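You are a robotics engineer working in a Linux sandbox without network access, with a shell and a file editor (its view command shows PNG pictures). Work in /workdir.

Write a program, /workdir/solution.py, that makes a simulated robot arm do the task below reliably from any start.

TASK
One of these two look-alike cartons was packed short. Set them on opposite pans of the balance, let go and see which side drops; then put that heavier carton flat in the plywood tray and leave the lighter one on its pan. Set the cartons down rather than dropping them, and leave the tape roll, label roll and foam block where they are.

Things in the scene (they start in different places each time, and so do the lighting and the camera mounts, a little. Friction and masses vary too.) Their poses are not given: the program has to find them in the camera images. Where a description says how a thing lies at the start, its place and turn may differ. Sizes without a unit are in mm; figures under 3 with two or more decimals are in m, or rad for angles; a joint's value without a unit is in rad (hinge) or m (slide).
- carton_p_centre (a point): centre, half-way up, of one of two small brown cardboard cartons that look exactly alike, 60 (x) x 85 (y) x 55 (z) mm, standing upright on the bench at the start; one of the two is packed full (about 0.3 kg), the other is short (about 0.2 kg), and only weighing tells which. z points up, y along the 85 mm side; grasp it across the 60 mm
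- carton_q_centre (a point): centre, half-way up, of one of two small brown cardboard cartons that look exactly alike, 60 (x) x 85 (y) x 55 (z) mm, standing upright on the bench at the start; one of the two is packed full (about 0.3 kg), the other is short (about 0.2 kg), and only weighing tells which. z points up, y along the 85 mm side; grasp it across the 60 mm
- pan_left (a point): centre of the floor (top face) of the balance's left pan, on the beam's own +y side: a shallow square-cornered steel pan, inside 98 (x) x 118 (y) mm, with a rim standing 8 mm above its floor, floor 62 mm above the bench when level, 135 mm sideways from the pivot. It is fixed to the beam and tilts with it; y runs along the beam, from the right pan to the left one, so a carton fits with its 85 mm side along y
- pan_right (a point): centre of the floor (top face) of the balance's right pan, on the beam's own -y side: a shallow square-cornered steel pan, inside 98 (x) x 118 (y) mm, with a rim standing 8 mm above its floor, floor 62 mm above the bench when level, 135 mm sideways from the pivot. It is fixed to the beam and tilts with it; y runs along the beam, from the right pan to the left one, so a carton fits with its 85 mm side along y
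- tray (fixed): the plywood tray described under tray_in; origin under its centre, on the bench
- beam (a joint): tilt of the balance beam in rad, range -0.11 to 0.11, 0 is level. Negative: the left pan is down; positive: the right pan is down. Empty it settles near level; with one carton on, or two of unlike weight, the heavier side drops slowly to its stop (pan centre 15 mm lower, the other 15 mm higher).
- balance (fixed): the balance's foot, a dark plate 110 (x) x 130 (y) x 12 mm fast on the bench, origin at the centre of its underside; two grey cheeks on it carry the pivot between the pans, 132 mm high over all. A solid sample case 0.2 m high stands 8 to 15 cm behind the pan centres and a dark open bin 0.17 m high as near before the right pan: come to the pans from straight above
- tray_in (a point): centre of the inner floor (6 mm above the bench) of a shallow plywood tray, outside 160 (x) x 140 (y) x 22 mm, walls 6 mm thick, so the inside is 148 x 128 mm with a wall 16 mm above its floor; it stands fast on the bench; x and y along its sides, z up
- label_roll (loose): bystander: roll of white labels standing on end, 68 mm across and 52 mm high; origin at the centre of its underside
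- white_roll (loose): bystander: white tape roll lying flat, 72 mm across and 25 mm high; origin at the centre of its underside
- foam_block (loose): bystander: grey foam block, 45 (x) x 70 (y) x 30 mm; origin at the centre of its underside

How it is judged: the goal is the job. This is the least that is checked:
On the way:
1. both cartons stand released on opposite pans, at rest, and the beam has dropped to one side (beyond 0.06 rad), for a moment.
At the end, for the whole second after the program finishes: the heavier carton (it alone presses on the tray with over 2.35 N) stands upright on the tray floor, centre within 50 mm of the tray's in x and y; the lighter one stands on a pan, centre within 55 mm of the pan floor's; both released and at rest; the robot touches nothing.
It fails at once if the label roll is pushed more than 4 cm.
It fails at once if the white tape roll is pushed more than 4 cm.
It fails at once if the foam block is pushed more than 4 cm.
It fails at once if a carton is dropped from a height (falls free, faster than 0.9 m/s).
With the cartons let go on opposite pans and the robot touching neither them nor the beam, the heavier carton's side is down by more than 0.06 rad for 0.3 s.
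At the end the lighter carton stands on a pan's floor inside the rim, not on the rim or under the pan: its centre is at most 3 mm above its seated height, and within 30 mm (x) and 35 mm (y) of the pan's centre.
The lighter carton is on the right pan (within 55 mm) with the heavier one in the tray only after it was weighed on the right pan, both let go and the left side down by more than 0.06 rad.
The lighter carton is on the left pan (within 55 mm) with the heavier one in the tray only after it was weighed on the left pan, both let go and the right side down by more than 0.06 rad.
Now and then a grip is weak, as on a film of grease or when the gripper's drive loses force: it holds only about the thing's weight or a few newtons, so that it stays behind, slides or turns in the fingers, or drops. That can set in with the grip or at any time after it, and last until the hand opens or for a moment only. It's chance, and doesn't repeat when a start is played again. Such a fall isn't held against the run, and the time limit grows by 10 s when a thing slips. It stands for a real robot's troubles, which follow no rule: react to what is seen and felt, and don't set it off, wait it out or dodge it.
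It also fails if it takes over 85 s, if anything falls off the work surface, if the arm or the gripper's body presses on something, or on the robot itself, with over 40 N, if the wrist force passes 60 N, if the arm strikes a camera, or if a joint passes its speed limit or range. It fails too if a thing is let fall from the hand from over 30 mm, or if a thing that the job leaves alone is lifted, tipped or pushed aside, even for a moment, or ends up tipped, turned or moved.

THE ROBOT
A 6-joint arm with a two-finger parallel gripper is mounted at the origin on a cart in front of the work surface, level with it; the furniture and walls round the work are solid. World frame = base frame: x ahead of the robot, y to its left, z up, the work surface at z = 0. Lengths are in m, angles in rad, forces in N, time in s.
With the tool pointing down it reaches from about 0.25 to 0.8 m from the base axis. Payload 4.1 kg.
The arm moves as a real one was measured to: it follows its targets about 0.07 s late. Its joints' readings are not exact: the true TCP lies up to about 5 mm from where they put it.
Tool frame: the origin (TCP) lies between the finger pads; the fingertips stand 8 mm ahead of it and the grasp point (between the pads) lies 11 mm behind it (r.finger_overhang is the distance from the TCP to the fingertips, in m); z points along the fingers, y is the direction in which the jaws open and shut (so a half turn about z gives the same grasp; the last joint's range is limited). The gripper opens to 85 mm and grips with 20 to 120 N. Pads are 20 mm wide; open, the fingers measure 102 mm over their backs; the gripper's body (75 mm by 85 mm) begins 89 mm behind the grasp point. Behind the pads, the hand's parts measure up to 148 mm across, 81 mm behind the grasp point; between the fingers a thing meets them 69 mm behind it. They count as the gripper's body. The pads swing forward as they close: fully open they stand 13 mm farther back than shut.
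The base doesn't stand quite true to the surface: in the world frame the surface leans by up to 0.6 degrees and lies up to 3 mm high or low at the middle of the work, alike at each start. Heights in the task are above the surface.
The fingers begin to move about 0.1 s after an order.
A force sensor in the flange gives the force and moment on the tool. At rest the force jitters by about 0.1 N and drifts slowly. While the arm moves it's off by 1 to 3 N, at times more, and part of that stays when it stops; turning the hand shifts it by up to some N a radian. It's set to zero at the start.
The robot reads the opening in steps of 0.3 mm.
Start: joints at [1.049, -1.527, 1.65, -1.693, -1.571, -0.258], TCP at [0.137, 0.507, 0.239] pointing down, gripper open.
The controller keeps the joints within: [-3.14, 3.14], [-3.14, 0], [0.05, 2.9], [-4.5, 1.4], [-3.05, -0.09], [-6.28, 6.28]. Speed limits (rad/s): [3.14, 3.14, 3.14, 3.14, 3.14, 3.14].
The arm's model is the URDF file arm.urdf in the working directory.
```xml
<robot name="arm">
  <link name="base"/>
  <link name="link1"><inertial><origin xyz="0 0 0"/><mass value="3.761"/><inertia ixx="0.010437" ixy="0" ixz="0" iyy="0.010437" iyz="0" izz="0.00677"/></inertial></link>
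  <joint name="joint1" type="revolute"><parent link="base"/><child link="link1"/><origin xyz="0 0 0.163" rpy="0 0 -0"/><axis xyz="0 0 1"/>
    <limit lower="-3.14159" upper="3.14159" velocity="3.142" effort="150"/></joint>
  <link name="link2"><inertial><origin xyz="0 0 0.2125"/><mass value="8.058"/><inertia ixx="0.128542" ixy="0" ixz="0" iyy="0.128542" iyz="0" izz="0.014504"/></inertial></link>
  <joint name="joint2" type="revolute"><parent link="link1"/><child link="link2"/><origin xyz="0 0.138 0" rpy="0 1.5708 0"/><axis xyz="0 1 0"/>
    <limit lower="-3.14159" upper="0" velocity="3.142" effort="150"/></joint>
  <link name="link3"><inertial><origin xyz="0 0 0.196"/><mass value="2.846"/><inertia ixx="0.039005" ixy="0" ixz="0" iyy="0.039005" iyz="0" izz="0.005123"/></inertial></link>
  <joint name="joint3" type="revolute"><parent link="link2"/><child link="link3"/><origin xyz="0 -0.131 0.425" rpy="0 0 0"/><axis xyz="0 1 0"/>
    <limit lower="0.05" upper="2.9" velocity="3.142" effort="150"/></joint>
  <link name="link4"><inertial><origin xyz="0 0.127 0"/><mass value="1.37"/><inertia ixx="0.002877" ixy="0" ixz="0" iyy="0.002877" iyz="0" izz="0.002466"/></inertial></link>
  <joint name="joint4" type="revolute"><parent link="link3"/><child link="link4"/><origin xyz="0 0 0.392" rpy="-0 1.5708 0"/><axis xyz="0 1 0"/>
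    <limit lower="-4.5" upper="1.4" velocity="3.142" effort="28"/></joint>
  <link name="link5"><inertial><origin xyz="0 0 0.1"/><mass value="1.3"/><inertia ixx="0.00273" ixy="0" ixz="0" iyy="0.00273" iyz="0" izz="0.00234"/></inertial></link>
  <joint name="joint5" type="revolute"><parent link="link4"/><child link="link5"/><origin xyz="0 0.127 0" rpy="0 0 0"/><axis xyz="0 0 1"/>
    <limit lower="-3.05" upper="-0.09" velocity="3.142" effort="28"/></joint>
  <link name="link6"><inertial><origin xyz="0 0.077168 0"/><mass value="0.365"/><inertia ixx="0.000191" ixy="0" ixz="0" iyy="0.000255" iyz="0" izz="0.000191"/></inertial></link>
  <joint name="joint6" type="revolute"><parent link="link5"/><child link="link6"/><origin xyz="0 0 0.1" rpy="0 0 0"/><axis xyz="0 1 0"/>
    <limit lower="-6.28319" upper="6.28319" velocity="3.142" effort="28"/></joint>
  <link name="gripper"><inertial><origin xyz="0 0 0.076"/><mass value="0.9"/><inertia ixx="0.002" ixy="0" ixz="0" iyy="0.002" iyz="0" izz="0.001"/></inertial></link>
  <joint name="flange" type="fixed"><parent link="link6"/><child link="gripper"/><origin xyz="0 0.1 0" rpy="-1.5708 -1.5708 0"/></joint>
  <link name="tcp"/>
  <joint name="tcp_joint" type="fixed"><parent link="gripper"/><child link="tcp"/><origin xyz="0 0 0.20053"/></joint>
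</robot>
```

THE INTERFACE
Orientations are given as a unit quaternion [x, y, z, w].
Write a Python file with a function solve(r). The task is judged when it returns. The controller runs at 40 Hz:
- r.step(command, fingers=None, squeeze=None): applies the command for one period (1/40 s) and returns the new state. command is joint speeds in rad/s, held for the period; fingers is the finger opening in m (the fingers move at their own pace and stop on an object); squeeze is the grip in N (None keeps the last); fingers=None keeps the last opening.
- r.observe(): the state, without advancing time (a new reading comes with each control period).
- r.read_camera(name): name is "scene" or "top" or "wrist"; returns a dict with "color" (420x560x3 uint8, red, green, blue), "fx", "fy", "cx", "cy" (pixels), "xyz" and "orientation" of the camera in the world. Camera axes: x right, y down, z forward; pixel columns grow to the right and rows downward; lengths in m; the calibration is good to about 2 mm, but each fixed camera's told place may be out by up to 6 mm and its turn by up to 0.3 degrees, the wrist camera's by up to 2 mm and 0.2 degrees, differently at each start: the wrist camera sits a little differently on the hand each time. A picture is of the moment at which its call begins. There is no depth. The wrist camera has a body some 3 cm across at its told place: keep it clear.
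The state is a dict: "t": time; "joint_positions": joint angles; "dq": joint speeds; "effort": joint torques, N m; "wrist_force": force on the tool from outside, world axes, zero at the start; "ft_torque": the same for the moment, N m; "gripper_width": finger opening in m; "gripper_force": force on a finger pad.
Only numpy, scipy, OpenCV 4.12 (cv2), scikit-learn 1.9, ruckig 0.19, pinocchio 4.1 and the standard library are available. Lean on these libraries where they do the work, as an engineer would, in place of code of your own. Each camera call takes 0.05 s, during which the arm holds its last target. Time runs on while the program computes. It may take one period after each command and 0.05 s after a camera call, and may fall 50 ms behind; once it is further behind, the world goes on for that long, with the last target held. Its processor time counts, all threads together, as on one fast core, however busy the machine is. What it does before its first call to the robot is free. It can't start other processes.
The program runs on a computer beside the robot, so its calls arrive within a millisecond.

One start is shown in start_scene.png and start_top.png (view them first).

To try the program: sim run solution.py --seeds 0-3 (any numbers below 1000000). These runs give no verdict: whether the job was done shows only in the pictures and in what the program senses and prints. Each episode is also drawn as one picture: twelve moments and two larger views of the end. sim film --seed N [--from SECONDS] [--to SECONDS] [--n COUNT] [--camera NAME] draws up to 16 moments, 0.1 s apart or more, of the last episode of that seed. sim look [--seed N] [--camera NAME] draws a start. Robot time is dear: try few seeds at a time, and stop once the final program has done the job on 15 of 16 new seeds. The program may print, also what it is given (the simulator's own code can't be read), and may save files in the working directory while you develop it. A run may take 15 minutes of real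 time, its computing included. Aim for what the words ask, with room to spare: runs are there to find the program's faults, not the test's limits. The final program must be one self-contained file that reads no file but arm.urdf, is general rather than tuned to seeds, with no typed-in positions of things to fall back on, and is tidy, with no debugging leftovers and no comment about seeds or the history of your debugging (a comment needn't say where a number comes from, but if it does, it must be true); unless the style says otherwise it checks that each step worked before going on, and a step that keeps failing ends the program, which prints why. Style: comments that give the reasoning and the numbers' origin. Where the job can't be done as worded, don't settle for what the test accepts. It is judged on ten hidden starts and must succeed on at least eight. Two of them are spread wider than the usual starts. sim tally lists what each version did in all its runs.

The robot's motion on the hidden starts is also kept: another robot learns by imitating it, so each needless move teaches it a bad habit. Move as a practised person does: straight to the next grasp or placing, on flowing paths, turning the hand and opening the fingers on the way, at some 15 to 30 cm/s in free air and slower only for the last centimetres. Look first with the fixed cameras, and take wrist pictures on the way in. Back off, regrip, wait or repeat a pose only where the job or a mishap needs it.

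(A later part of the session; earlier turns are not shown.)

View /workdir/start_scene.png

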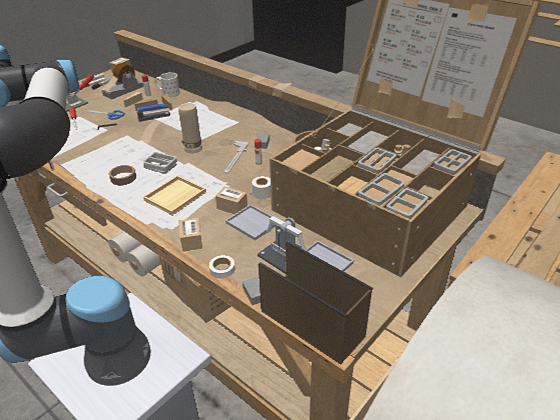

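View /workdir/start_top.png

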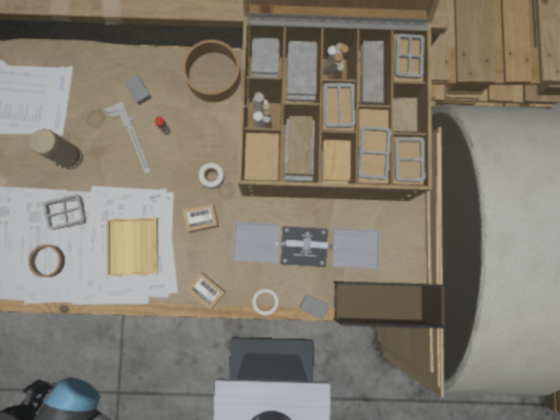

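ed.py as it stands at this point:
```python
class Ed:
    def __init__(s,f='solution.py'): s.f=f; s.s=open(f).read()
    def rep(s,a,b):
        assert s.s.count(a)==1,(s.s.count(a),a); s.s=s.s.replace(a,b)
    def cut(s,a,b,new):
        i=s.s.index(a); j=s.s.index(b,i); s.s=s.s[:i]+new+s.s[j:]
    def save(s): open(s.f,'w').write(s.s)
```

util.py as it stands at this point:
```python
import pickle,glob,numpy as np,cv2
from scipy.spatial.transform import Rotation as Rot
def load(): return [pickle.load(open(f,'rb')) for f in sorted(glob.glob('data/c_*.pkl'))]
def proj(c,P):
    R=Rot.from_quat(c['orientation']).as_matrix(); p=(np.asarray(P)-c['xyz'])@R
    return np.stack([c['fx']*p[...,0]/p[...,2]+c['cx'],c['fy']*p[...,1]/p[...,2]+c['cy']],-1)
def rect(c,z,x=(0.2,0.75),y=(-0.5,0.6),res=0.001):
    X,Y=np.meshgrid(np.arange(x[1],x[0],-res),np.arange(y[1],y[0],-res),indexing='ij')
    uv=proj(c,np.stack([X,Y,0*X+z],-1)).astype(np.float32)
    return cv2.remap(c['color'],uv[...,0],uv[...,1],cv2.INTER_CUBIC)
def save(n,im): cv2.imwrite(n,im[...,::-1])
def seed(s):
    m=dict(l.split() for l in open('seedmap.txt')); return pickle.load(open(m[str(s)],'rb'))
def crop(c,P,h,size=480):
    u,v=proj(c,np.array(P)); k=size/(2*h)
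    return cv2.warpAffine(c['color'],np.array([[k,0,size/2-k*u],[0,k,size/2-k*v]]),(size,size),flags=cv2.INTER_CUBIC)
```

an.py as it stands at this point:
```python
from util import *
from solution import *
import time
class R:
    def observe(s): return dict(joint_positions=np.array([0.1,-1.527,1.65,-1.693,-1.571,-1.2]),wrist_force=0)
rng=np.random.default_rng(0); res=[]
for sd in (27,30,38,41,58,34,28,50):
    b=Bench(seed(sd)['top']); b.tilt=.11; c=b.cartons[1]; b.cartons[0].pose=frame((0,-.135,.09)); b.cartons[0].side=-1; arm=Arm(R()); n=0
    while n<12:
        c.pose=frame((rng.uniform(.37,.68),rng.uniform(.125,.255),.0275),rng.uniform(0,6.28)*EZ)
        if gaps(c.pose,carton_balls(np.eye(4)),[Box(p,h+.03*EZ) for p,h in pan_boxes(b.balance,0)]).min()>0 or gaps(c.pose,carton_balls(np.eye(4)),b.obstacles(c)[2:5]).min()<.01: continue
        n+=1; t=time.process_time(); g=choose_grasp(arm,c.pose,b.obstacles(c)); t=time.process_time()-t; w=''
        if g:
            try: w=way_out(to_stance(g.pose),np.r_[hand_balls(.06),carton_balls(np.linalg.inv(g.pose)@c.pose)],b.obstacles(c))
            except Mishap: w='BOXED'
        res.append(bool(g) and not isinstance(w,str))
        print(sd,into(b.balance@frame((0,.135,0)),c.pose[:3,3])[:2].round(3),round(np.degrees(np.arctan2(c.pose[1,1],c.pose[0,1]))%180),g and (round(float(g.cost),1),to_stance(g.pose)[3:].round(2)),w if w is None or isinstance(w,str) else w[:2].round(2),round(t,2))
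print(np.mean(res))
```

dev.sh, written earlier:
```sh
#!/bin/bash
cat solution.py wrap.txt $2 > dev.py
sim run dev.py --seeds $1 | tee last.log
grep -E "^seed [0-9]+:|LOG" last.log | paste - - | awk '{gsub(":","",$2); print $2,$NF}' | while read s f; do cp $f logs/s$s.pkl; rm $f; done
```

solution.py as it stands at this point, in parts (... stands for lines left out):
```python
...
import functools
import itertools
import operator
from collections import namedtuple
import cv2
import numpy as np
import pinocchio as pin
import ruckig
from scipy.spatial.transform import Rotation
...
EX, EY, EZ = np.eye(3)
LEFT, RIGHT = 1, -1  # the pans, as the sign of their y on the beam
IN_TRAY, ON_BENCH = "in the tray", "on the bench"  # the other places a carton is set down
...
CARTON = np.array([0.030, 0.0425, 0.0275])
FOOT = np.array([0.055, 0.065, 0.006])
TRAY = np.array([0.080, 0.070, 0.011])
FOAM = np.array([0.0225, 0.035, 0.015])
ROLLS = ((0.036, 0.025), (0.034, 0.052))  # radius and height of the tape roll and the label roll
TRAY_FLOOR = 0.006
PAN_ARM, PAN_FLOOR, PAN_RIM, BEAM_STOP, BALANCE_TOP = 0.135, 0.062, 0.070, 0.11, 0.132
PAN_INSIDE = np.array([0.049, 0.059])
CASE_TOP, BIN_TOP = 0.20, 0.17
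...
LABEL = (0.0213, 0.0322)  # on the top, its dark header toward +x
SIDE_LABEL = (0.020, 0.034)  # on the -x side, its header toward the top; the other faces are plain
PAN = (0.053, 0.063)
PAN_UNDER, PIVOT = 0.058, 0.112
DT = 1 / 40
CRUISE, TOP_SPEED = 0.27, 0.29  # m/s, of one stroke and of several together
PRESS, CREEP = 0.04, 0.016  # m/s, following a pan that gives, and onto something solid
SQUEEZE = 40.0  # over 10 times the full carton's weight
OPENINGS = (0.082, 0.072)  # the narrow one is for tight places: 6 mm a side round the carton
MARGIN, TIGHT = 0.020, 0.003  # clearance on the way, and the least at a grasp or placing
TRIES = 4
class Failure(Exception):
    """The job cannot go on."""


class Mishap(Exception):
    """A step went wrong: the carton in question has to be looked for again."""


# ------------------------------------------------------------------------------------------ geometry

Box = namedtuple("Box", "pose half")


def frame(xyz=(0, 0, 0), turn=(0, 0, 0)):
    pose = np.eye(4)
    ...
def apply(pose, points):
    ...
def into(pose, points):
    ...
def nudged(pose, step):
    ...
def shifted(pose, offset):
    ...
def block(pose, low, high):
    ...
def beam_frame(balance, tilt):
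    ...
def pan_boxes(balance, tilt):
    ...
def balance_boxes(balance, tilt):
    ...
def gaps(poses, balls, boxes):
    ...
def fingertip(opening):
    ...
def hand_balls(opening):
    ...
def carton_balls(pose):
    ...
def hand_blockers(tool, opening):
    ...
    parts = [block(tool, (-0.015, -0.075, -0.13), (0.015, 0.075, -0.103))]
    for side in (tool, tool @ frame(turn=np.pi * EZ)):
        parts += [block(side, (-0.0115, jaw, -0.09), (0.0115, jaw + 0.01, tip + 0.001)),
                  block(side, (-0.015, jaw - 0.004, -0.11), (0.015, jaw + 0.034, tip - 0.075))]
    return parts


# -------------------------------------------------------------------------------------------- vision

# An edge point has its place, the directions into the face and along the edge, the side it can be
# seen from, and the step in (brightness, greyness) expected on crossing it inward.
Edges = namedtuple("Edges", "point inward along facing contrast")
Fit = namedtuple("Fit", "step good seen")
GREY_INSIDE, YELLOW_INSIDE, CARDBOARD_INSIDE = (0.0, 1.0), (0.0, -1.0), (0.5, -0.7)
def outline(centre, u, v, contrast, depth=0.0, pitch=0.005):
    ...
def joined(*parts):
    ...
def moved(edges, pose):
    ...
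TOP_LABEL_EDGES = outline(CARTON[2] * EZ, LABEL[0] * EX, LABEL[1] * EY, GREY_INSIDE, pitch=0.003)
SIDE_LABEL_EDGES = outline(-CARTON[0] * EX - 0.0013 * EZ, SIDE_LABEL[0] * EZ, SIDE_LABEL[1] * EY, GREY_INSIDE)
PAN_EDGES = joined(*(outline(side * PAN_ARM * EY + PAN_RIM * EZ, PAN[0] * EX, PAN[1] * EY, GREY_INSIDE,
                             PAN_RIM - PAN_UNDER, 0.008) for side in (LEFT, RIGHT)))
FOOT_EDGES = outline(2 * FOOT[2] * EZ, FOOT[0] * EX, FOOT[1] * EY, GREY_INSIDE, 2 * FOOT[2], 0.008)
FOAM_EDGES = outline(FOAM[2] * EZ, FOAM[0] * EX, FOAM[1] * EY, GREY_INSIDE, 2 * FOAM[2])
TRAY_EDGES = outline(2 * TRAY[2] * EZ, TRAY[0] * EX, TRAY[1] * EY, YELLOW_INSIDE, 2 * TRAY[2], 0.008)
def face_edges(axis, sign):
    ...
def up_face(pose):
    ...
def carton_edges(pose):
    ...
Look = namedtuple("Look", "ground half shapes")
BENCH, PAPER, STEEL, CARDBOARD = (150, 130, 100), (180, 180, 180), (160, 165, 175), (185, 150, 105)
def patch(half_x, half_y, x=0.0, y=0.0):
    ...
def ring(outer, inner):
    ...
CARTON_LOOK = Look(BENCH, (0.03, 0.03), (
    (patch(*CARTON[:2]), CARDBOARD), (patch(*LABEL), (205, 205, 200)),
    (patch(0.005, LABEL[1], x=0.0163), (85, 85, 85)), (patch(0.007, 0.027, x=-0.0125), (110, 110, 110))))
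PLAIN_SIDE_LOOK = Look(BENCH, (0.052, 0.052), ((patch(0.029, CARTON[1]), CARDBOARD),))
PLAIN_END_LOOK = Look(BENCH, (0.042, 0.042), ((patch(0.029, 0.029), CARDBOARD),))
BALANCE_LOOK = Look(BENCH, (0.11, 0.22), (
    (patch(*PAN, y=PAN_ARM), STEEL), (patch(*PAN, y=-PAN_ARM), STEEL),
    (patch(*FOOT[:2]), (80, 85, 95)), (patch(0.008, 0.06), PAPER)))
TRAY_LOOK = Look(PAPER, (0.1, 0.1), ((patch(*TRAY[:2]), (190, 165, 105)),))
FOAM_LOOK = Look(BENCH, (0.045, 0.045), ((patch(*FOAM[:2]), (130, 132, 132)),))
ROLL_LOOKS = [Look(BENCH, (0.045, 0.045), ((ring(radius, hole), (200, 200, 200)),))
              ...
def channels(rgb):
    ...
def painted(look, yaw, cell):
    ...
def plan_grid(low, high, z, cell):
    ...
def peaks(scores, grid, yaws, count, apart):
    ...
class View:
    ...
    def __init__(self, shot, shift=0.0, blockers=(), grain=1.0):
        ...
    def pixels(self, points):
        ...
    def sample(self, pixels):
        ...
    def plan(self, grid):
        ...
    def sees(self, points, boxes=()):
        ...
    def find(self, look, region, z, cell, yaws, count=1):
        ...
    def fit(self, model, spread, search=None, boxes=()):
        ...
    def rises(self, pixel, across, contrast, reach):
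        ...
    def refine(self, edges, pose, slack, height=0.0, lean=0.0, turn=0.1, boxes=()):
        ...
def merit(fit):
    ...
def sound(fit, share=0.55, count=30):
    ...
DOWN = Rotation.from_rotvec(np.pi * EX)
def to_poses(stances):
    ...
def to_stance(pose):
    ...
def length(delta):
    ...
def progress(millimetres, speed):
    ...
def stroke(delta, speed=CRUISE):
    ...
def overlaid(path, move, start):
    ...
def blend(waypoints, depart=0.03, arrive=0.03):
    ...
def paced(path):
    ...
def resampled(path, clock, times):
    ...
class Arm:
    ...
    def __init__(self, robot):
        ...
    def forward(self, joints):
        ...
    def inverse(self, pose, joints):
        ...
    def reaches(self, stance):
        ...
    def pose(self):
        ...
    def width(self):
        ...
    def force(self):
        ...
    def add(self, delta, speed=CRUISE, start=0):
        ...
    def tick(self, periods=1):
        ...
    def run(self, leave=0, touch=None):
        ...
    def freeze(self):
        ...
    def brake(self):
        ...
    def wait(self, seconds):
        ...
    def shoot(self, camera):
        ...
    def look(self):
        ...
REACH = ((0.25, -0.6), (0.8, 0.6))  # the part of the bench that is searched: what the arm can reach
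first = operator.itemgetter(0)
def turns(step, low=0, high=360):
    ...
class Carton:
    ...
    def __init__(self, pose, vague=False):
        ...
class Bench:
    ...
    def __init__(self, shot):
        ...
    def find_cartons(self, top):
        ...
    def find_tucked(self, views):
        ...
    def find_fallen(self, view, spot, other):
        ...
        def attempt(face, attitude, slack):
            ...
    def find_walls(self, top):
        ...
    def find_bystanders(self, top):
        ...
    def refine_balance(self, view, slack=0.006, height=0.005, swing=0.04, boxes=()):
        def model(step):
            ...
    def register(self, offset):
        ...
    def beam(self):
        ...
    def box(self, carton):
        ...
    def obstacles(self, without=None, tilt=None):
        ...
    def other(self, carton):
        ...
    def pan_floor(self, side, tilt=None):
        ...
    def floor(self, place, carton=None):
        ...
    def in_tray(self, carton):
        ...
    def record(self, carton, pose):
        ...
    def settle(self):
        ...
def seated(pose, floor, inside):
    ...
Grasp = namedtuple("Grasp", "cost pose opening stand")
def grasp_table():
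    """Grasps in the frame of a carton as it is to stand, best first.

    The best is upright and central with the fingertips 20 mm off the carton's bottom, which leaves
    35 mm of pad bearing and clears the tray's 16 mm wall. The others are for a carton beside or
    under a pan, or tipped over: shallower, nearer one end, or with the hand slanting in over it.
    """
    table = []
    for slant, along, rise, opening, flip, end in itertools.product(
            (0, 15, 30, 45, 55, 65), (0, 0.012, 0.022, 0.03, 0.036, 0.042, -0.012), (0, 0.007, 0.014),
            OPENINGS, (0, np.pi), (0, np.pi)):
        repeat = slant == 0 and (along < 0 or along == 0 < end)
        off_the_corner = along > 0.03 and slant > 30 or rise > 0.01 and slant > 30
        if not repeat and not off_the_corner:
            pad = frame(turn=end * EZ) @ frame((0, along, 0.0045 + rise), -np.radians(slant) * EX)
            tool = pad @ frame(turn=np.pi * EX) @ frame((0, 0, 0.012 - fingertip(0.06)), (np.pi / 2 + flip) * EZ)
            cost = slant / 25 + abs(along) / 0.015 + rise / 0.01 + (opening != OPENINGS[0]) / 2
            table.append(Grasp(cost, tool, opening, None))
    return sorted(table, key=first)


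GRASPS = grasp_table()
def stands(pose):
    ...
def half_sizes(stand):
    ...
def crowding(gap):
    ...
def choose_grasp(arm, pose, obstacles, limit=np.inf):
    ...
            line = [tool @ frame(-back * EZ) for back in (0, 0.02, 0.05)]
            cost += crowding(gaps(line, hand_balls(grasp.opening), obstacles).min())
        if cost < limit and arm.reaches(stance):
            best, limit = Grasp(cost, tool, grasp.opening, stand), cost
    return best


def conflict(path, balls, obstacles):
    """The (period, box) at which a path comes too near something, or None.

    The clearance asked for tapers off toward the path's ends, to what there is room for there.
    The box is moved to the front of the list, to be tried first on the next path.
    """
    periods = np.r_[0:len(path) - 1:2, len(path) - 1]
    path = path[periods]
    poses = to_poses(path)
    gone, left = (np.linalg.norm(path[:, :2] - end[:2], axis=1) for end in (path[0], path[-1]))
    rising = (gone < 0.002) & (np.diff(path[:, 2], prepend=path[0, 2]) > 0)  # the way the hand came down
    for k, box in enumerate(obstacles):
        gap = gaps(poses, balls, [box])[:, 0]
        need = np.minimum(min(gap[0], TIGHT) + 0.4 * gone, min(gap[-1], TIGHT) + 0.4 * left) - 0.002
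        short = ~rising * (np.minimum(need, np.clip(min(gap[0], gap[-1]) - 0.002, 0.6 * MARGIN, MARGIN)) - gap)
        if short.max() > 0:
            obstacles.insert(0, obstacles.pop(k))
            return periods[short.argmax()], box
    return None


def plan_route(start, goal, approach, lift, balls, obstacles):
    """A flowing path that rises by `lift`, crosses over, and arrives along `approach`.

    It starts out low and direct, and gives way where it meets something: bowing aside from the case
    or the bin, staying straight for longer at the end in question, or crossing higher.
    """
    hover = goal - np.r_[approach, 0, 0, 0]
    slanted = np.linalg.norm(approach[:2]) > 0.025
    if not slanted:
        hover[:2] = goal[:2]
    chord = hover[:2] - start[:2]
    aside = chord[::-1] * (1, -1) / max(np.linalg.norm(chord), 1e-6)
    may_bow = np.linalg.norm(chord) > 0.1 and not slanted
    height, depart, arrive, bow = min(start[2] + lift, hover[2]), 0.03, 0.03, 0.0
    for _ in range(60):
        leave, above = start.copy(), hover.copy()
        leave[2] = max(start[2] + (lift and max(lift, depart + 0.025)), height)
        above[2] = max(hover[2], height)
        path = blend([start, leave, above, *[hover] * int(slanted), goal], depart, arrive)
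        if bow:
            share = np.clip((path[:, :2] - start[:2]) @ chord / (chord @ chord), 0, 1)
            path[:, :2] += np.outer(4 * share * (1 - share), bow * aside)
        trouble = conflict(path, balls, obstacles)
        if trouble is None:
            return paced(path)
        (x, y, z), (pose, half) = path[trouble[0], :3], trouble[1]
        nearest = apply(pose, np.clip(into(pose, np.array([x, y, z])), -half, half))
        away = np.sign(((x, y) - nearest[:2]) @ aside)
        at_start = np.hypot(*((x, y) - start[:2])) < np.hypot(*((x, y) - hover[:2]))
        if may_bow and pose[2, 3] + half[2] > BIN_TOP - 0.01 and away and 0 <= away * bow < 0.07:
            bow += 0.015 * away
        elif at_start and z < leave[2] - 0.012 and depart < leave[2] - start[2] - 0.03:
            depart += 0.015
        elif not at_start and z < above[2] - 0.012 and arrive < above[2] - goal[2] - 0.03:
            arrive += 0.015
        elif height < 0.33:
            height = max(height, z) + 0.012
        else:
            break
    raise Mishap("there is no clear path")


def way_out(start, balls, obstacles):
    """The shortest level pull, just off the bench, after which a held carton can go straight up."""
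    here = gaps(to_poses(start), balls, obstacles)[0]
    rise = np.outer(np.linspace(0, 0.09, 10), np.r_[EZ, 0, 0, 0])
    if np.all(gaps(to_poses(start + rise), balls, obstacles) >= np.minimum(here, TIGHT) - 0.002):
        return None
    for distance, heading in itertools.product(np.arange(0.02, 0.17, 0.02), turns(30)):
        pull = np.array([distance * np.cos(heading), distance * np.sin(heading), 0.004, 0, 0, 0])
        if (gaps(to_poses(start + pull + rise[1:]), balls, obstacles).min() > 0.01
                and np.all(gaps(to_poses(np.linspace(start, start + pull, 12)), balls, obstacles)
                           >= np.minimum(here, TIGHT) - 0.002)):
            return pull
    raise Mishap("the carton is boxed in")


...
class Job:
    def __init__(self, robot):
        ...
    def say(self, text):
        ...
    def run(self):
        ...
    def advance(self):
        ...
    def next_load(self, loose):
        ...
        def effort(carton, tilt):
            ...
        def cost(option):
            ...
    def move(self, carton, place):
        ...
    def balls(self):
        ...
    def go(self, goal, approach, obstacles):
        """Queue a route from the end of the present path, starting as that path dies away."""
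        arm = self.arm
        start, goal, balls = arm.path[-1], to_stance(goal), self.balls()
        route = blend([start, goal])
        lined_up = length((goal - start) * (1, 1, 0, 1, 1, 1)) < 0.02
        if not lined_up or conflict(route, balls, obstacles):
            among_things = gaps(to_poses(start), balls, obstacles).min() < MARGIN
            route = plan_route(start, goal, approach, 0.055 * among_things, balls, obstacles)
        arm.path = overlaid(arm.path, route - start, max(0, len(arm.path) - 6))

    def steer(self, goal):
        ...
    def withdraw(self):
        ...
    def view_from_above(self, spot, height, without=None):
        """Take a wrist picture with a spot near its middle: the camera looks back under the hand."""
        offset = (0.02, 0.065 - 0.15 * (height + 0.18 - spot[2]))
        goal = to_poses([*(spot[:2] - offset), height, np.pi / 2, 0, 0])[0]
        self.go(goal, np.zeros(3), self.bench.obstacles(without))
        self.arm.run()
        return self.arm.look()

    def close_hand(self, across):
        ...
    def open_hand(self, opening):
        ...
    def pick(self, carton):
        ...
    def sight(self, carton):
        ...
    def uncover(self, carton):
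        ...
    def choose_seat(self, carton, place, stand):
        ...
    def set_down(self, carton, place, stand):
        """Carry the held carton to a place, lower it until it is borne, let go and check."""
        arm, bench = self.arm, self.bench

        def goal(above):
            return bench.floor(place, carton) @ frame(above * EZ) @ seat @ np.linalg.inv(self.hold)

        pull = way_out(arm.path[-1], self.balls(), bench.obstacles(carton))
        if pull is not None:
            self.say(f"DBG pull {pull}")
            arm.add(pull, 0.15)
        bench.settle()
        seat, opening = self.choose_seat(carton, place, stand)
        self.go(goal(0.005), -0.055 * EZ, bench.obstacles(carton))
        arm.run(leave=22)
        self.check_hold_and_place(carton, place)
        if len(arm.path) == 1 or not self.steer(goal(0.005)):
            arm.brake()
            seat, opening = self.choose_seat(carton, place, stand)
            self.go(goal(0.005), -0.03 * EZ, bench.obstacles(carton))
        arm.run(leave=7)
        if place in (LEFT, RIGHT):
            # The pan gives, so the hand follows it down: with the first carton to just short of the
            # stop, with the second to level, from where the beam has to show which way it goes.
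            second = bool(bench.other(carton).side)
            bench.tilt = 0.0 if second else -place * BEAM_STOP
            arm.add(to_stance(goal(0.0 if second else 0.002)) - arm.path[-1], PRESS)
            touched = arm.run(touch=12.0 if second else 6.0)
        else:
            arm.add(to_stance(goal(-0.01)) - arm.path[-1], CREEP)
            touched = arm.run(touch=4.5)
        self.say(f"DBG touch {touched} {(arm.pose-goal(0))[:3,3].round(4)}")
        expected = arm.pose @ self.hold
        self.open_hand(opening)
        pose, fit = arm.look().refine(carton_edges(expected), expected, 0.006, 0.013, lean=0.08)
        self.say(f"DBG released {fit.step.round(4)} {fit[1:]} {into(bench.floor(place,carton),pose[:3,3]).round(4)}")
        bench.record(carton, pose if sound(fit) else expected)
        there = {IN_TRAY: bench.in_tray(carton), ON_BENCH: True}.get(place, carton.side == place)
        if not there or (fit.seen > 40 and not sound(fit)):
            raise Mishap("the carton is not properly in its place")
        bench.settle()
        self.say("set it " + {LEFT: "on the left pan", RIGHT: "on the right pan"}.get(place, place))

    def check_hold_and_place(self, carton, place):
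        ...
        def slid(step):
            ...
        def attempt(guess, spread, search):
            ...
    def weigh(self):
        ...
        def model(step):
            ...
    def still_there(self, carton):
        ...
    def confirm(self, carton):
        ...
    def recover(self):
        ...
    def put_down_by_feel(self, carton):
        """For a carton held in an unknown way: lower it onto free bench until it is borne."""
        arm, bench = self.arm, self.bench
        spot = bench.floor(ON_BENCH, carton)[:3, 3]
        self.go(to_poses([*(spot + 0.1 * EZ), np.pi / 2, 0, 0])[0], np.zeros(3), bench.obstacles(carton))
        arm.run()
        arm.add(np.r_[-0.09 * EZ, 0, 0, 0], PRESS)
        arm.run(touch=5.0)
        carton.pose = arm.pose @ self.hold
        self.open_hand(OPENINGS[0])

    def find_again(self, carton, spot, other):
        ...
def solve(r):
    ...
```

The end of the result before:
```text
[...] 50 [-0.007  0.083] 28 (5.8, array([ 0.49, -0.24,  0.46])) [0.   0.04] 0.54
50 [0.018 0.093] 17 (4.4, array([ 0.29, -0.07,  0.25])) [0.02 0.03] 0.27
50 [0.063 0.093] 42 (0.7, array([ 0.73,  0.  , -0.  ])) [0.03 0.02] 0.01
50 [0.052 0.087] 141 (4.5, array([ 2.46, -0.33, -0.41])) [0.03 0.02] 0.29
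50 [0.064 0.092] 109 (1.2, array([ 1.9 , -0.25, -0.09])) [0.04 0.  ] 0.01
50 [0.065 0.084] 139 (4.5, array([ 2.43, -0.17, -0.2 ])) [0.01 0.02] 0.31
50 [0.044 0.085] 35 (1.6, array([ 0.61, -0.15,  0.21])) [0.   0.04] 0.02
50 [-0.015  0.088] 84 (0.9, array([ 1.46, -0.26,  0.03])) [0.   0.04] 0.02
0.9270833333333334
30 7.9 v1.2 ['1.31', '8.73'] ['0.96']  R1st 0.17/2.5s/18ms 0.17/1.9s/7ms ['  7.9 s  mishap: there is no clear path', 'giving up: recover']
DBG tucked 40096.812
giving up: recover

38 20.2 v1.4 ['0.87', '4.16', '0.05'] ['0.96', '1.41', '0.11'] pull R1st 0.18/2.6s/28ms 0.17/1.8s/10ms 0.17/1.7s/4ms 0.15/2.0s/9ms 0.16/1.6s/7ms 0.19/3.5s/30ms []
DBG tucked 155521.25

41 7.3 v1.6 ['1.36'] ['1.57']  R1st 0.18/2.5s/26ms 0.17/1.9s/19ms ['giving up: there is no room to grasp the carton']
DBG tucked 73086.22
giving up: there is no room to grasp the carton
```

```bash
cd /workdir; python3 - <<'E'
from ed import Ed
e=Ed()
e.rep("def conflict(path, balls, obstacles):","def conflict(path, approach, balls, obstacles):")
e.rep("    The clearance asked for tapers off toward the path's ends, to what there is room for there.","    The clearance asked for tapers off, to what there is room for, toward the upright line through\n    the path's start and the line of approach to its end.")
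e.rep('''    gone, left = (np.linalg.norm(path[:, :2] - end[:2], axis=1) for end in (path[0], path[-1]))
''','''    gone = np.linalg.norm(path[:, :2] - path[0, :2], axis=1)
    left = np.linalg.norm(np.cross(path[:, :3] - path[-1, :3], approach / np.linalg.norm(approach)), axis=1)
''')
e.rep("trouble = conflict(path, balls, obstacles)","trouble = conflict(path, goal[:3] - hover[:3], balls, obstacles)")
e.rep("conflict(route, balls, obstacles)","conflict(route, EZ, balls, obstacles)")
e.s=e.s.replace("self.go(goal, np.zeros(3),","self.go(goal, -0.001 * EZ,").replace("[0], np.zeros(3), bench.obstacles(carton))","[0], -0.001 * EZ, bench.obstacles(carton))")
e.save()
E
python3 mock.py 30 | cut -c1-200
cat > an.py <<'E'
from util import *
from solution import *
class R:
    def observe(s): return dict(joint_positions=np.array([0.1,-1.527,1.65,-1.693,-1.571,-1.2]),wrist_force=0)
names='panL panR beam cheeks foot surf tray case bin wall tape label foam c'.split()
for sd in (41,):
    b=Bench(seed(sd)['top']); b.tilt=.11; c=b.cartons[1]; b.cartons[0].pose=frame((0,-.135,.09)); b.cartons[0].side=-1; arm=Arm(R())
    out=[]
    for g in GRASPS:
        tool=c.pose@g.pose; gp=gaps([tool @ frame(-k * EZ) for k in (0, 0.02, 0.05)],hand_balls(g.opening),b.obstacles(c)).min(0)
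        out.append((gp.min(),names[gp.argmin()],round(g.cost,1),to_stance(tool).round(2),g.pose[:3,3].round(3),g.opening))
    for o in sorted(out,key=lambda o:-o[0])[:30]: print('  ',round(o[0],4),*o[1:],arm.reaches(o[3]),[arm.data.oMi[k].translation.round(2) for k in (4,5,6)])
E
python3 an.py
```

```text
30 19.8 v1.6 ['1.31', '8.73', '0.13'] ['0.96', '0.76', '0.15'] pull R1st 0.17/2.5s/11ms 0.17/2.0s/6ms 0.17/2.3s/4ms 0.17/1.7s/6ms 0.16/1.4s/3ms 0.14/2.0s/5ms []
DBG tucked 40096.812
  0.0 s  DBG grasp 1.31 [ 0.635  0.228  0.022  2.748 -0.     0.   ] 0.082
  2.1 s  DBG sight [0. 0. 0. 0. 0. 0.] (99, 99) [0.572 0.263 0.128]
  3.0 s  grasped a carton
  3.0 s  DBG seat 0.96 [ 0.     -0.002   0.0275] 0.082 [ 0.521 -0.129  0.084  1.788  0.     0.   ]
  6.0 s  DBG touch False [ 0.     -0.0002  0.002 ]
  6.1 s  DBG released [0. 0. 0. 0. 0. 0.] (99, 99) [ 0.     -0.002   0.0295]
  6.1 s  set it on the right pan
  8.1 s  DBG grasp 8.73 [ 0.476  0.18   0.028  2.304 -0.843 -0.759] 0.082
  9.6 s  DBG sight [0. 0. 0. 0. 0. 0.] (99, 99) [0.421 0.241 0.078]
 10.5 s  grasped a carton
 10.5 s  DBG pull [-0.13856406  0.08        0.004       0.          0.          0.        ]
 10.5 s  DBG seat 0.76 [0.     0.002  0.0275] 0.082 [ 0.457  0.161  0.107  1.788 -1.    -0.221]
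 13.9 s  DBG touch False [-0. -0. -0.]
 14.0 s  DBG released [0. 0. 0. 0. 0. 0.] (99, 99) [-0.      0.002   0.0275]
 14.0 s  set it on the left pan
 14.7 s  DBG grasp 0.13 [ 0.463  0.135  0.069  1.788 -0.107 -0.024] 0.082
 15.3 s  DBG sight [0. 0. 0. 0. 0. 0.] (99, 99) [0.461 0.144 0.156]
 16.2 s  grasped a carton
 16.2 s  DBG seat 0.15 [0.     0.     0.0275] 0.082 [ 0.469  0.395  0.028  1.692 -0.    -0.   ]
 19.0 s  DBG touch False [ 0.   -0.   -0.01]
 19.2 s  DBG released [0. 0. 0. 0. 0. 0.] (99, 99) [-0.      0.      0.0175]
 19.2 s  set it in the tray
 19.8 s  done

DBG tucked 73086.22
   0.0024 panL 4.6 [ 0.55  0.2   0.03 -0.21 -0.24 -1.11] [-0.    -0.021  0.   ] 0.082 False [array([0.29, 0.12, 0.07]), array([0.24, 0.24, 0.07]), array([0.28, 0.26, 0.16])]
   0.0024 panL 4.6 [ 0.55  0.2   0.03  2.93 -0.24 -1.11] [-0.    -0.021  0.   ] 0.082 False [array([0.29, 0.12, 0.07]), array([0.24, 0.24, 0.07]), array([0.28, 0.26, 0.16])]
   0.0024 panL 5.1 [ 0.55  0.2   0.03 -0.21 -0.24 -1.11] [-0.    -0.021  0.   ] 0.072 False [array([0.29, 0.12, 0.07]), array([0.24, 0.24, 0.07]), array([0.28, 0.26, 0.16])]
   0.0024 panL 5.1 [ 0.55  0.2   0.03  2.93 -0.24 -1.11] [-0.    -0.021  0.   ] 0.072 False [array([0.29, 0.12, 0.07]), array([0.24, 0.24, 0.07]), array([0.28, 0.26, 0.16])]
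   0.0017 panL 3.9 [0.61 0.19 0.02 2.93 0.05 0.26] [ 0.     0.04  -0.005] 0.072 True [array([0.6 , 0.04, 0.34]), array([0.59, 0.17, 0.34]), array([0.69, 0.18, 0.31])]
   0.0012 panL 5.3 [ 0.55  0.2   0.03 -0.21 -0.24 -1.11] [-0.    -0.021  0.007] 0.082 False [array([0.29, 0.12, 0.07]), array([0.24, 0.24, 0.07]), array([0.28, 0.26, 0.16])]
   0.0012 panL 5.3 [ 0.55  0.2   0.03  2.93 -0.24 -1.11] [-0.    -0.021  0.007] 0.082 False [array([0.29, 0.12, 0.07]), array([0.24, 0.24, 0.07]), array([0.28, 0.26, 0.16])]
   0.0012 panL 5.8 [ 0.55  0.2   0.03 -0.21 -0.24 -1.11] [-0.    -0.021  0.007] 0.072 False [array([0.29, 0.12, 0.07]), array([0.24, 0.24, 0.07]), array([0.28, 0.26, 0.16])]
   0.0012 panL 5.8 [ 0.55  0.2   0.03  2.93 -0.24 -1.11] [-0.    -0.021  0.007] 0.072 False [array([0.29, 0.12, 0.07]), array([0.24, 0.24, 0.07]), array([0.28, 0.26, 0.16])]
   0.0007 panL 3.4 [0.61 0.19 0.02 2.93 0.05 0.26] [ 0.     0.04  -0.005] 0.082 True [array([0.6 , 0.04, 0.34]), array([0.59, 0.17, 0.34]), array([0.69, 0.18, 0.31])]
   0.0006 panL 4.6 [0.61 0.19 0.03 2.93 0.05 0.26] [0.    0.04  0.002] 0.072 True [array([0.6 , 0.04, 0.35]), array([0.59, 0.17, 0.35]), array([0.69, 0.18, 0.32])]
   -0.0005 panL 4.1 [0.61 0.19 0.03 2.93 0.05 0.26] [0.    0.04  0.002] 0.082 True [array([0.6 , 0.04, 0.35]), array([0.59, 0.17, 0.35]), array([0.69, 0.18, 0.32])]
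   -0.0012 panL 5.3 [0.61 0.19 0.04 2.93 0.05 0.26] [0.    0.04  0.009] 0.072 True [array([0.6 , 0.04, 0.36]), array([0.59, 0.17, 0.36]), array([0.69, 0.18, 0.33])]
   -0.0019 case 5.3 [ 0.61  0.19  0.04 -0.21  0.05  0.26] [0.    0.04  0.009] 0.072 True [array([0.6 , 0.04, 0.36]), array([0.59, 0.17, 0.36]), array([0.69, 0.18, 0.33])]
   -0.0022 panL 4.8 [0.61 0.19 0.04 2.93 0.05 0.26] [0.    0.04  0.009] 0.082 True [array([0.6 , 0.04, 0.36]), array([0.59, 0.17, 0.36]), array([0.69, 0.18, 0.33])]
   -0.0022 panL 4.8 [ 0.61  0.19  0.04 -0.21  0.05  0.26] [0.    0.04  0.009] 0.082 True [array([0.6 , 0.04, 0.36]), array([0.59, 0.17, 0.36]), array([0.69, 0.18, 0.33])]
   -0.0026 case 4.1 [ 0.61  0.19  0.03 -0.21  0.05  0.26] [0.    0.04  0.002] 0.082 True [array([0.6 , 0.04, 0.35]), array([0.59, 0.17, 0.35]), array([0.69, 0.18, 0.32])]
   -0.0026 case 4.6 [ 0.61  0.19  0.03 -0.21  0.05  0.26] [0.    0.04  0.002] 0.072 True [array([0.6 , 0.04, 0.35]), array([0.59, 0.17, 0.35]), array([0.69, 0.18, 0.32])]
   -0.003 case 3.4 [ 0.61  0.19  0.02 -0.21  0.05  0.26] [ 0.     0.04  -0.005] 0.082 True [array([0.6 , 0.04, 0.34]), array([0.59, 0.17, 0.34]), array([0.69, 0.18, 0.31])]
   -0.003 case 3.9 [ 0.61  0.19  0.02 -0.21  0.05  0.26] [ 0.     0.04  -0.005] 0.072 True [array([0.6 , 0.04, 0.34]), array([0.59, 0.17, 0.34]), array([0.69, 0.18, 0.31])]
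   -0.0033 case 3.2 [0.59 0.19 0.02 2.93 0.11 0.51] [ 0.     0.025 -0.004] 0.082 True [array([0.65, 0.03, 0.33]), array([0.65, 0.16, 0.33]), array([0.74, 0.16, 0.28])]
   -0.0033 case 3.7 [0.59 0.19 0.02 2.93 0.11 0.51] [ 0.     0.025 -0.004] 0.072 True [array([0.65, 0.03, 0.33]), array([0.65, 0.16, 0.33]), array([0.74, 0.16, 0.28])]
   -0.0033 case 3.9 [0.59 0.19 0.03 2.93 0.11 0.51] [0.    0.025 0.003] 0.082 True [array([0.65, 0.03, 0.34]), array([0.65, 0.16, 0.34]), array([0.74, 0.16, 0.29])]
   -0.0033 case 4.4 [0.59 0.19 0.03 2.93 0.11 0.51] [0.    0.025 0.003] 0.072 True [array([0.65, 0.03, 0.34]), array([0.65, 0.16, 0.34]), array([0.74, 0.16, 0.29])]
   -0.004 panL 3.5 [0.6  0.19 0.02 2.93 0.05 0.26] [ 0.     0.034 -0.005] 0.072 True [array([0.59, 0.04, 0.34]), array([0.58, 0.17, 0.34]), array([0.68, 0.18, 0.31])]
   -0.004 panL 3.5 [ 0.6   0.19  0.02 -0.21  0.05  0.26] [ 0.     0.034 -0.005] 0.072 True [array([0.59, 0.04, 0.34]), array([0.58, 0.17, 0.34]), array([0.68, 0.18, 0.31])]
   -0.0041 panL 5.1 [0.59 0.19 0.04 2.93 0.11 0.51] [0.    0.025 0.01 ] 0.072 True [array([0.65, 0.03, 0.35]), array([0.65, 0.16, 0.35]), array([0.74, 0.16, 0.3 ])]
   -0.0043 panL 4.1 [ 0.55  0.2   0.03 -0.21 -0.24 -1.11] [-0.    -0.013  0.   ] 0.082 False [array([0.29, 0.12, 0.07]), array([0.24, 0.24, 0.07]), array([0.28, 0.26, 0.16])]
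   -0.0043 panL 4.1 [ 0.55  0.2   0.03  2.93 -0.24 -1.11] [-0.    -0.013  0.   ] 0.082 False [array([0.29, 0.12, 0.07]), array([0.24, 0.24, 0.07]), array([0.28, 0.26, 0.16])]
   -0.0043 panL 4.6 [ 0.55  0.2   0.03 -0.21 -0.24 -1.11] [-0.    -0.013  0.   ] 0.072 False [array([0.29, 0.12, 0.07]), array([0.24, 0.24, 0.07]), array([0.28, 0.26, 0.16])]
```

```bash
cd /workdir; python3 - <<'E'
from ed import Ed
e=Ed()
e.rep("(0, 15, 30, 45, 55, 65), (0, 0.012, 0.022, 0.03, 0.036, 0.042, -0.012), (0, 0.007, 0.014),","(0, 12, 22, 32, 45, 55, 65), (0, 0.012, 0.022, 0.03, 0.036, 0.042, -0.012), (0, 0.007, 0.014, -0.006),")
e.rep("off_the_corner = along > 0.03 and slant > 30 or rise > 0.01 and slant > 30","off_the_corner = slant > 40 and (along > 0.03 or rise > 0.01)")
e.rep("+ rise / 0.01 +","+ abs(rise) / 0.008 +")
e.cut("def way_out(","# ------------------------------------------------------------------------------------------",'''def way_out(start, balls, obstacles):
    """The shortest level pull, just off the bench, after which a held carton can go straight up."""
    least = np.minimum(gaps(to_poses(start), balls, obstacles)[0], TIGHT) - 0.002
    rise = np.outer(np.linspace(0, 0.09, 10), np.r_[EZ, 0, 0, 0])

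    def passes(stances, spare=0.0):
        gap = gaps(to_poses(stances), balls, obstacles)
        return np.all(gap >= least) and gap[:, :2].min() >= spare or spare == 0 and np.all(gap >= least)

    if passes(start + rise):
        return None
    for distance, heading in itertools.product(np.arange(0.02, 0.15, 0.015), turns(20)):
        pull = np.array([distance * np.cos(heading), distance * np.sin(heading), 0.004, 0, 0, 0])
        if passes(start + pull + rise, 0.01) and passes(np.linspace(start, start + pull, 12)):
            return pull
    raise Mishap("the carton is boxed in")


''')
e.cut("    def passes(stances","    if passes(start + rise)",'''    def passes(stances):
        return np.all(gaps(to_poses(stances), balls, obstacles) >= least)

''')
e.rep("def way_out(start, balls, obstacles):","def way_out(start, balls, obstacles, pans):")
e.rep("        if passes(start + pull + rise, 0.01) and passes(np.linspace(start, start + pull, 12)):","        if (gaps(to_poses(start + pull + rise), balls, pans).min() > 0.01 and passes(start + pull + rise)\n                and passes(np.linspace(start, start + pull, 12))):")
e.rep("self.balls(), bench.obstacles(carton))\n        if pull","self.balls(), bench.obstacles(carton), pan_boxes(bench.balance, bench.tilt))\n        if pull")
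e.save()
E
python3 mock.py 30 38 41 | grep -E "^[0-9]|pull|grasp " | cut -c1-200; ./dev.sh 30,38,41,55 2>&1 | cut -c1-170
```

```text
30 19.7 v1.6 ['1.31', '8.73', '0.13'] ['0.96', '0.76', '0.15'] pull R1st 0.17/2.5s/36ms 0.17/2.0s/13ms 0.17/2.3s/8ms 0.16/1.7s/12ms 0.16/1.4s/6ms 0.14/2.0s/11ms []
  0.0 s  DBG grasp 1.31 [ 0.635  0.228  0.022  2.748 -0.     0.   ] 0.082
  8.1 s  DBG grasp 8.73 [ 0.476  0.18   0.028  2.304 -0.843 -0.759] 0.082
 10.5 s  DBG pull [-0.10724622  0.08999027  0.004       0.          0.          0.        ]
 14.6 s  DBG grasp 0.13 [ 0.463  0.135  0.069  1.788 -0.107 -0.024] 0.082
38 20.3 v1.4 ['0.87', '4.16', '0.05'] ['0.96', '1.41', '0.11'] pull R1st 0.18/2.6s/22ms 0.17/2.0s/9ms 0.17/1.7s/5ms 0.15/2.0s/10ms 0.16/1.6s/5ms 0.19/3.5s/19ms []
  0.0 s  DBG grasp 0.87 [ 0.479  0.25   0.022  0.565 -0.    -0.   ] 0.082
  7.7 s  DBG grasp 4.16 [0.619 0.131 0.022 2.932 0.    0.   ] 0.082
  9.5 s  DBG pull [0.0475     0.08227241 0.004      0.         0.         0.        ]
 13.6 s  DBG grasp 0.05 [ 0.523 -0.151  0.07   1.524  0.11  -0.005] 0.082
41 7.5 v1.6 ['1.36'] ['1.57']  R1st 0.18/2.5s/22ms 0.17/2.0s/9ms ['giving up: there is no room to grasp the carton']
  0.0 s  DBG grasp 1.36 [ 0.419  0.247  0.022  0.079 -0.     0.   ] 0.082
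giving up: there is no room to grasp the carton
seed 30: ran (13.45 s, 0.8 s of it while the program computed)
  peaks (forces smoothed over 0.04 s; joint_speed as a share of its limit): {'wrist_N': 8.25, 'joint_speed': 0.39}
  printed:
    DBG tucked 40038.625
      0.0 s  DBG grasp 1.31 [ 0.635  0.228  0.022  2.748 -0.     0.   ] 0.082
      2.5 s  DBG sight [ 0.0142  0.0067 -0.0031 -0.     -0.      0.025 ] (99, 111) [0.581 0.258 0.126]
      3.4 s  grasped a carton
      3.4 s  DBG seat 0.98 [ 0.     -0.002   0.0275] 0.082 [ 0.536 -0.122  0.081  1.788  0.     0.   ]
      4.1 s  mishap: the carton slipped out of the fingers
      4.5 s  DBG stayed [-0.0015  0.0002 -0.0008 -0.0051 -0.0113  0.0007] (117, 117)
      4.5 s  DBG grasp 0.63 [ 0.647  0.235  0.018  2.773 -0.005 -0.011] 0.082
      5.2 s  DBG sight [ 0.0001 -0.0001 -0.0003 -0.     -0.     -0.0011] (128, 128) [0.647 0.235 0.108]
      6.2 s  grasped a carton
      6.2 s  DBG seat 0.98 [ 0.     -0.002   0.0275] 0.082 [ 0.536 -0.122  0.081  1.788  0.     0.   ]
      8.2 s  DBG hold [ 0.0001 -0.0001 -0.0008 -0.0019] (100, 100)
      8.2 s  DBG balance True [-0.0043 -0.0064 -0.0026] -0.024
      9.3 s  DBG touch True [ 0.0001 -0.0004  0.0023]
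      9.6 s  DBG released [-0.0002 -0.      0.0002 -0.0082 -0.0182  0.0012] (115, 116) [-0.0002 -0.0021  0.03  ]
      9.6 s  set it on the right pan
    DBG tucked 557254.3
     11.6 s  DBG uncover Fit(step=array([-1.87863056e-04,  1.21103880e-03,  6.03205672e-07, -5.88340144e-08,
           -4.19023403e-08, -2.44095682e-02]), good=39, seen=41) [0.50109234 0.16671901 0.02182572] -2.303834612632515
    giving up: there is no room to grasp the carton
    LOG logs/1799218120379418738.pkl
seed 38: ran (21.64 s, 0.72 s of it while the program computed)
  peaks (forces smoothed over 0.04 s; joint_speed as a share of its limit): {'wrist_N': 8.61, 'joint_speed': 0.56}
  printed:
    DBG tucked 156096.25
      0.0 s  DBG grasp 0.87 [ 0.479  0.25   0.022  0.565 -0.    -0.   ] 0.082
      2.2 s  DBG sight [-0.0007 -0.0026 -0.0026  0.     -0.      0.0182] (125, 125) [0.431 0.286 0.13 ]
      3.1 s  grasped a carton
      3.1 s  DBG seat 0.94 [ 0.     -0.002   0.0275] 0.082 [ 0.522 -0.157  0.082  1.524 -0.     0.   ]
      5.2 s  DBG hold [-0.0016  0.0003 -0.0002 -0.0002] (99, 99)
      5.2 s  DBG balance True [ 0.0025 -0.0055 -0.0012] 0.003
      6.2 s  DBG touch True [ 0.0001 -0.0005  0.0023]
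      6.4 s  DBG released [-0.0001  0.     -0.     -0.0115 -0.0219 -0.0014] (105, 115) [-0.     -0.0022  0.0298]
      6.4 s  set it on the right pan
    DBG tucked 1.0918776e+06
      8.5 s  DBG uncover Fit(step=array([ 1.00270042e-03,  3.64168842e-04,  7.13749525e-07, -7.05575521e-08,
            2.66249122e-08,  3.49532459e-02]), good=48, seen=50) [0.58229096 0.13541991 0.02422949] 1.2566370614359172
      8.5 s  DBG grasp 5.88 [ 0.624  0.124  0.019  2.862 -0.     0.   ] 0.082
      9.8 s  DBG sight [ 0.0011  0.0008  0.0005 -0.      0.      0.0055] (49, 49) [0.606 0.128 0.124]
     10.7 s  grasped a carton
     10.7 s  DBG pull [0.0475     0.08227241 0.004      0.         0.         0.        ]
     10.7 s  DBG seat 1.33 [0.     0.002  0.0275] 0.082 [ 0.536  0.073  0.092  1.544  0.11  -0.003]
     13.0 s  DBG hold [ 0.0006  0.      0.0041 -0.0038] (123, 124)
     13.0 s  DBG balance True [ 0.      0.0002 -0.0005] 0.110
     14.0 s  DBG touch False [-0.0001  0.0001  0.0002]
     14.3 s  DBG released [ 0.     -0.0017 -0.006  -0.0566 -0.0217  0.0111] (128, 128) [-0.0001  0.0004  0.0217]
     14.3 s  set it on the left pan
     15.0 s  DBG confirm top [-0.0061  0.0014 -0.     -0.     -0.     -0.0187] (128, 128)
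     15.0 s  DBG weigh [-0.0991 -0.0001  0.    ] (128, 128)
     15.3 s  DBG weigh [-0.099  -0.0001  0.    ] (128, 128)
     15.3 s  the left pan is down (-0.099 rad)
     15.3 s  DBG grasp 0.04 [ 0.537  0.109  0.066  1.555 -0.11   0.003] 0.082
     15.8 s  DBG sight [-0.      0.0003  0.0016 -0.     -0.     -0.0012] (128, 128) [0.537 0.099 0.153]
     16.7 s  grasped a carton
     16.7 s  DBG seat 0.12 [0.     0.     0.0275] 0.082 [ 0.461  0.481  0.026  1.518 -0.     0.   ]
     18.7 s  DBG hold [-0.0002  0.0003 -0.0002 -0.0033] (96, 100)
     18.7 s  DBG tray [-0.0005  0.0002 -0.0006  0.     -0.      0.0164] (55, 55)
     19.3 s  DBG touch True [-0.0001 -0.0001  0.0008]
     19.6 s  DBG released [-0.0003 -0.0007 -0.0003 -0.0115 -0.0127  0.0031] (98, 116) [0.0004 0.0008 0.028 ]
     19.6 s  set it in the tray
     20.3 s  DBG confirm top [-0.0066  0.0027 -0.      0.     -0.     -0.0216] (128, 128)
     20.3 s  done
    LOG logs/1799218110632269848.pkl
seed 41: ran (24.02 s, 0.8 s of it while the program computed)
  peaks (forces smoothed over 0.04 s; joint_speed as a share of its limit): {'wrist_N': 11.34, 'joint_speed': 0.56}
  printed:
    DBG tucked 74155.84
      0.0 s  DBG grasp 1.36 [ 0.419  0.247  0.022  0.079 -0.     0.   ] 0.082
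      1.9 s  DBG sight [ 0.008   0.0019 -0.0026  0.      0.      0.019 ] (128, 128) [0.374 0.287 0.132]
      2.8 s  grasped a carton
      2.8 s  DBG seat 1.55 [ 0.     -0.002   0.0275] 0.082 [ 0.571 -0.109  0.082  1.648 -0.    -0.   ]
      3.5 s  mishap: the carton slipped out of the fingers
      3.9 s  DBG stayed [-0.0017 -0.0004  0.0002 -0.0047  0.0052  0.    ] (117, 128)
      3.9 s  DBG grasp 0.78 [ 0.425  0.248  0.02   0.098 -0.005  0.005] 0.082
      4.1 s  DBG sight [-0.      0.     -0.     -0.      0.      0.0002] (117, 128) [0.434 0.231 0.117]
      5.0 s  grasped a carton
      5.0 s  DBG seat 1.55 [ 0.     -0.002   0.0275] 0.082 [ 0.571 -0.109  0.082  1.648 -0.    -0.   ]
      7.0 s  DBG hold [-0.0001 -0.0001 -0.0006  0.0004] (97, 100)
      7.0 s  DBG balance True [ 0.0015 -0.0047 -0.0006] 0.002
      8.0 s  DBG touch True [ 0.0001 -0.0005  0.003 ]
      8.2 s  DBG released [ 0.0003  0.0002  0.0001 -0.0063 -0.0241 -0.0011] (114, 116) [ 0.0004 -0.002   0.0305]
      8.2 s  set it on the right pan
    DBG tucked 678710.75
     10.3 s  DBG uncover Fit(step=array([ 1.37034406e-03,  1.18216678e-03, -7.68835752e-08, -5.27808394e-08,
            4.20860500e-08,  2.01061973e-02]), good=39, seen=40) [0.57505444 0.19656515 0.02610659] -1.7802358370342166
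     10.3 s  DBG grasp 7.37 [0.608 0.192 0.022 2.952 0.072 0.377] 0.072
     11.9 s  DBG sight [-0.0003 -0.0001 -0.0016 -0.     -0.      0.0005] (47, 48) [0.621 0.189 0.12 ]
     12.7 s  grasped a carton
     12.7 s  DBG pull [0.0892708  0.03249191 0.004      0.         0.         0.        ]
     12.7 s  DBG seat 1.39 [0.     0.002  0.0275] 0.082 [0.553 0.131 0.095 1.668 0.492 0.048]
     15.1 s  DBG hold [ 0.0008 -0.0002  0.0009 -0.0015] (126, 126)
     15.1 s  DBG balance True [ 0.0006 -0.0029 -0.0013] 0.110
     16.1 s  DBG touch False [-0.0001  0.0001  0.0002]
     16.4 s  DBG released [ 0.0007 -0.0022 -0.0056 -0.0522 -0.0373  0.0012] (124, 128) [ 0.0004 -0.0002  0.0222]
     16.4 s  set it on the left pan
     17.6 s  DBG confirm top [-0.0048  0.0028 -0.     -0.     -0.     -0.0208] (128, 128)
     17.6 s  DBG weigh [-0.1     0.0004  0.0009] (127, 127)
     18.0 s  DBG weigh [-0.1001  0.0004  0.0009] (127, 127)
     18.0 s  the left pan is down (-0.100 rad)
     18.0 s  DBG grasp 0.13 [ 0.551  0.153  0.067  1.672 -0.109 -0.011] 0.082
     18.6 s  DBG sight [ 0.0002  0.0012  0.0012 -0.     -0.      0.0035] (128, 128) [0.549 0.152 0.157]
     19.4 s  grasped a carton
     19.4 s  DBG seat 0.34 [0.     0.     0.0275] 0.082 [ 0.492  0.448  0.026  1.35  -0.     0.   ]
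     21.1 s  DBG hold [ 0.0002 -0.0001 -0.0007 -0.0019] (90, 100)
     21.1 s  DBG tray [-0.0012 -0.0005 -0.0001 -0.     -0.      0.0124] (55, 55)
     21.7 s  DBG touch True [-0.0002 -0.0002  0.0017]
     22.0 s  DBG released [-0.0004 -0.0009 -0.0007 -0.0142 -0.0133  0.004 ] (98, 116) [0.0004 0.0012 0.0285]
     22.0 s  set it in the tray
     22.7 s  DBG confirm top [-0.0057  0.0039 -0.      0.      0.     -0.0262] (128, 128)
     22.7 s  done
    LOG logs/1799218155780413401.pkl
seed 55: ran (20.12 s, 0.2 s of it while the program computed)
  peaks (forces smoothed over 0.04 s; joint_speed as a share of its limit): {'wrist_N': 11.86, 'joint_speed': 0.5}
  printed:
      0.0 s  DBG grasp 1.81 [ 0.479  0.15   0.022  2.453 -0.     0.   ] 0.082
      2.2 s  DBG sight [ 0.0115  0.0007 -0.0021  0.     -0.      0.0243] (88, 93) [0.436 0.194 0.128]
      3.1 s  grasped a carton
      3.1 s  DBG pull [0.02681156 0.02249757 0.004      0.         0.         0.        ]
      3.1 s  DBG seat 0.87 [0.     0.002  0.0275] 0.082 [ 0.535  0.056  0.082  1.61  -0.    -0.   ]
      4.7 s  DBG hold [ 0.0011 -0.0005  0.0009  0.0006] (77, 82)
      4.7 s  DBG balance True [ 0.0004 -0.0013  0.001 ] 0.007
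      5.7 s  DBG touch False [-0.0003  0.0004  0.0021]
      6.0 s  DBG released [ 0.0006  0.0011 -0.0012 -0.0066 -0.0378  0.0018] (94, 98) [0.0004 0.0035 0.0285]
      6.0 s  set it on the left pan
      6.0 s  DBG grasp 1.40 [ 0.644  0.215  0.02   2.991 -0.     0.   ] 0.082
      7.3 s  DBG sight [-0.0022  0.0018  0.0015 -0.     -0.      0.0217] (107, 108) [0.618 0.175 0.114]
      8.2 s  grasped a carton
      8.2 s  DBG seat 1.40 [ 0.     -0.002   0.0275] 0.082 [ 0.547 -0.233  0.098  1.618 -0.11  -0.005]
     10.6 s  DBG hold [ 0.0001 -0.0004  0.     -0.0038] (95, 100)
     10.6 s  DBG balance True [-0.0011 -0.0013 -0.001 ] -0.110
     11.6 s  DBG touch False [ 0.0001 -0.      0.0006]
     11.8 s  DBG released [-0.0002 -0.      0.0097 -0.0579 -0.022  -0.0001] (71, 98) [-0.0001 -0.002   0.0378]
     11.8 s  set it on the right pan
     12.5 s  DBG confirm top [ 0.0019  0.0015 -0.     -0.      0.     -0.0176] (128, 128)
     12.5 s  DBG weigh [-1.188e-01 -1.000e-04 -2.900e-03] (128, 128)
     12.9 s  DBG weigh [-1.18e-01 -1.00e-04 -3.00e-03] (128, 128)
     12.9 s  the left pan is down (-0.118 rad)
     12.9 s  DBG grasp 0.05 [ 0.533  0.039  0.067  1.619 -0.11  -0.006] 0.082
     14.3 s  DBG sight [ 0.      0.0013 -0.0005 -0.     -0.     -0.003 ] (88, 88) [ 0.536 -0.023  0.166]
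     15.2 s  grasped a carton
     15.2 s  DBG seat 0.12 [0.     0.     0.0275] 0.082 [ 0.521  0.422  0.026  1.574 -0.    -0.   ]
     17.2 s  DBG hold [-0.0001 -0.0006 -0.001  -0.0038] (88, 100)
     17.2 s  DBG tray [-0.0044 -0.0047 -0.0004  0.     -0.      0.0139] (52, 55)
     17.8 s  DBG touch True [-0.0001 -0.0001  0.0011]
     18.1 s  DBG released [-0.0003 -0.0006 -0.0001 -0.011  -0.0175  0.0028] (102, 116) [-0.0004 -0.0006  0.0285]
     18.1 s  set it in the tray
     18.8 s  DBG confirm top [ 0.0003  0.0015 -0.     -0.      0.     -0.0122] (128, 128)
     18.8 s  done
    LOG logs/1799218089927188055.pkl
seed 30 drawn, picture: /workdir/pics/film_71_30.png
seed 38 drawn, picture: /workdir/pics/film_71_38.png
seed 41 drawn, picture: /workdir/pics/film_71_41.png
seed 55 drawn, picture: /workdir/pics/film_71_55.png
4 run
```

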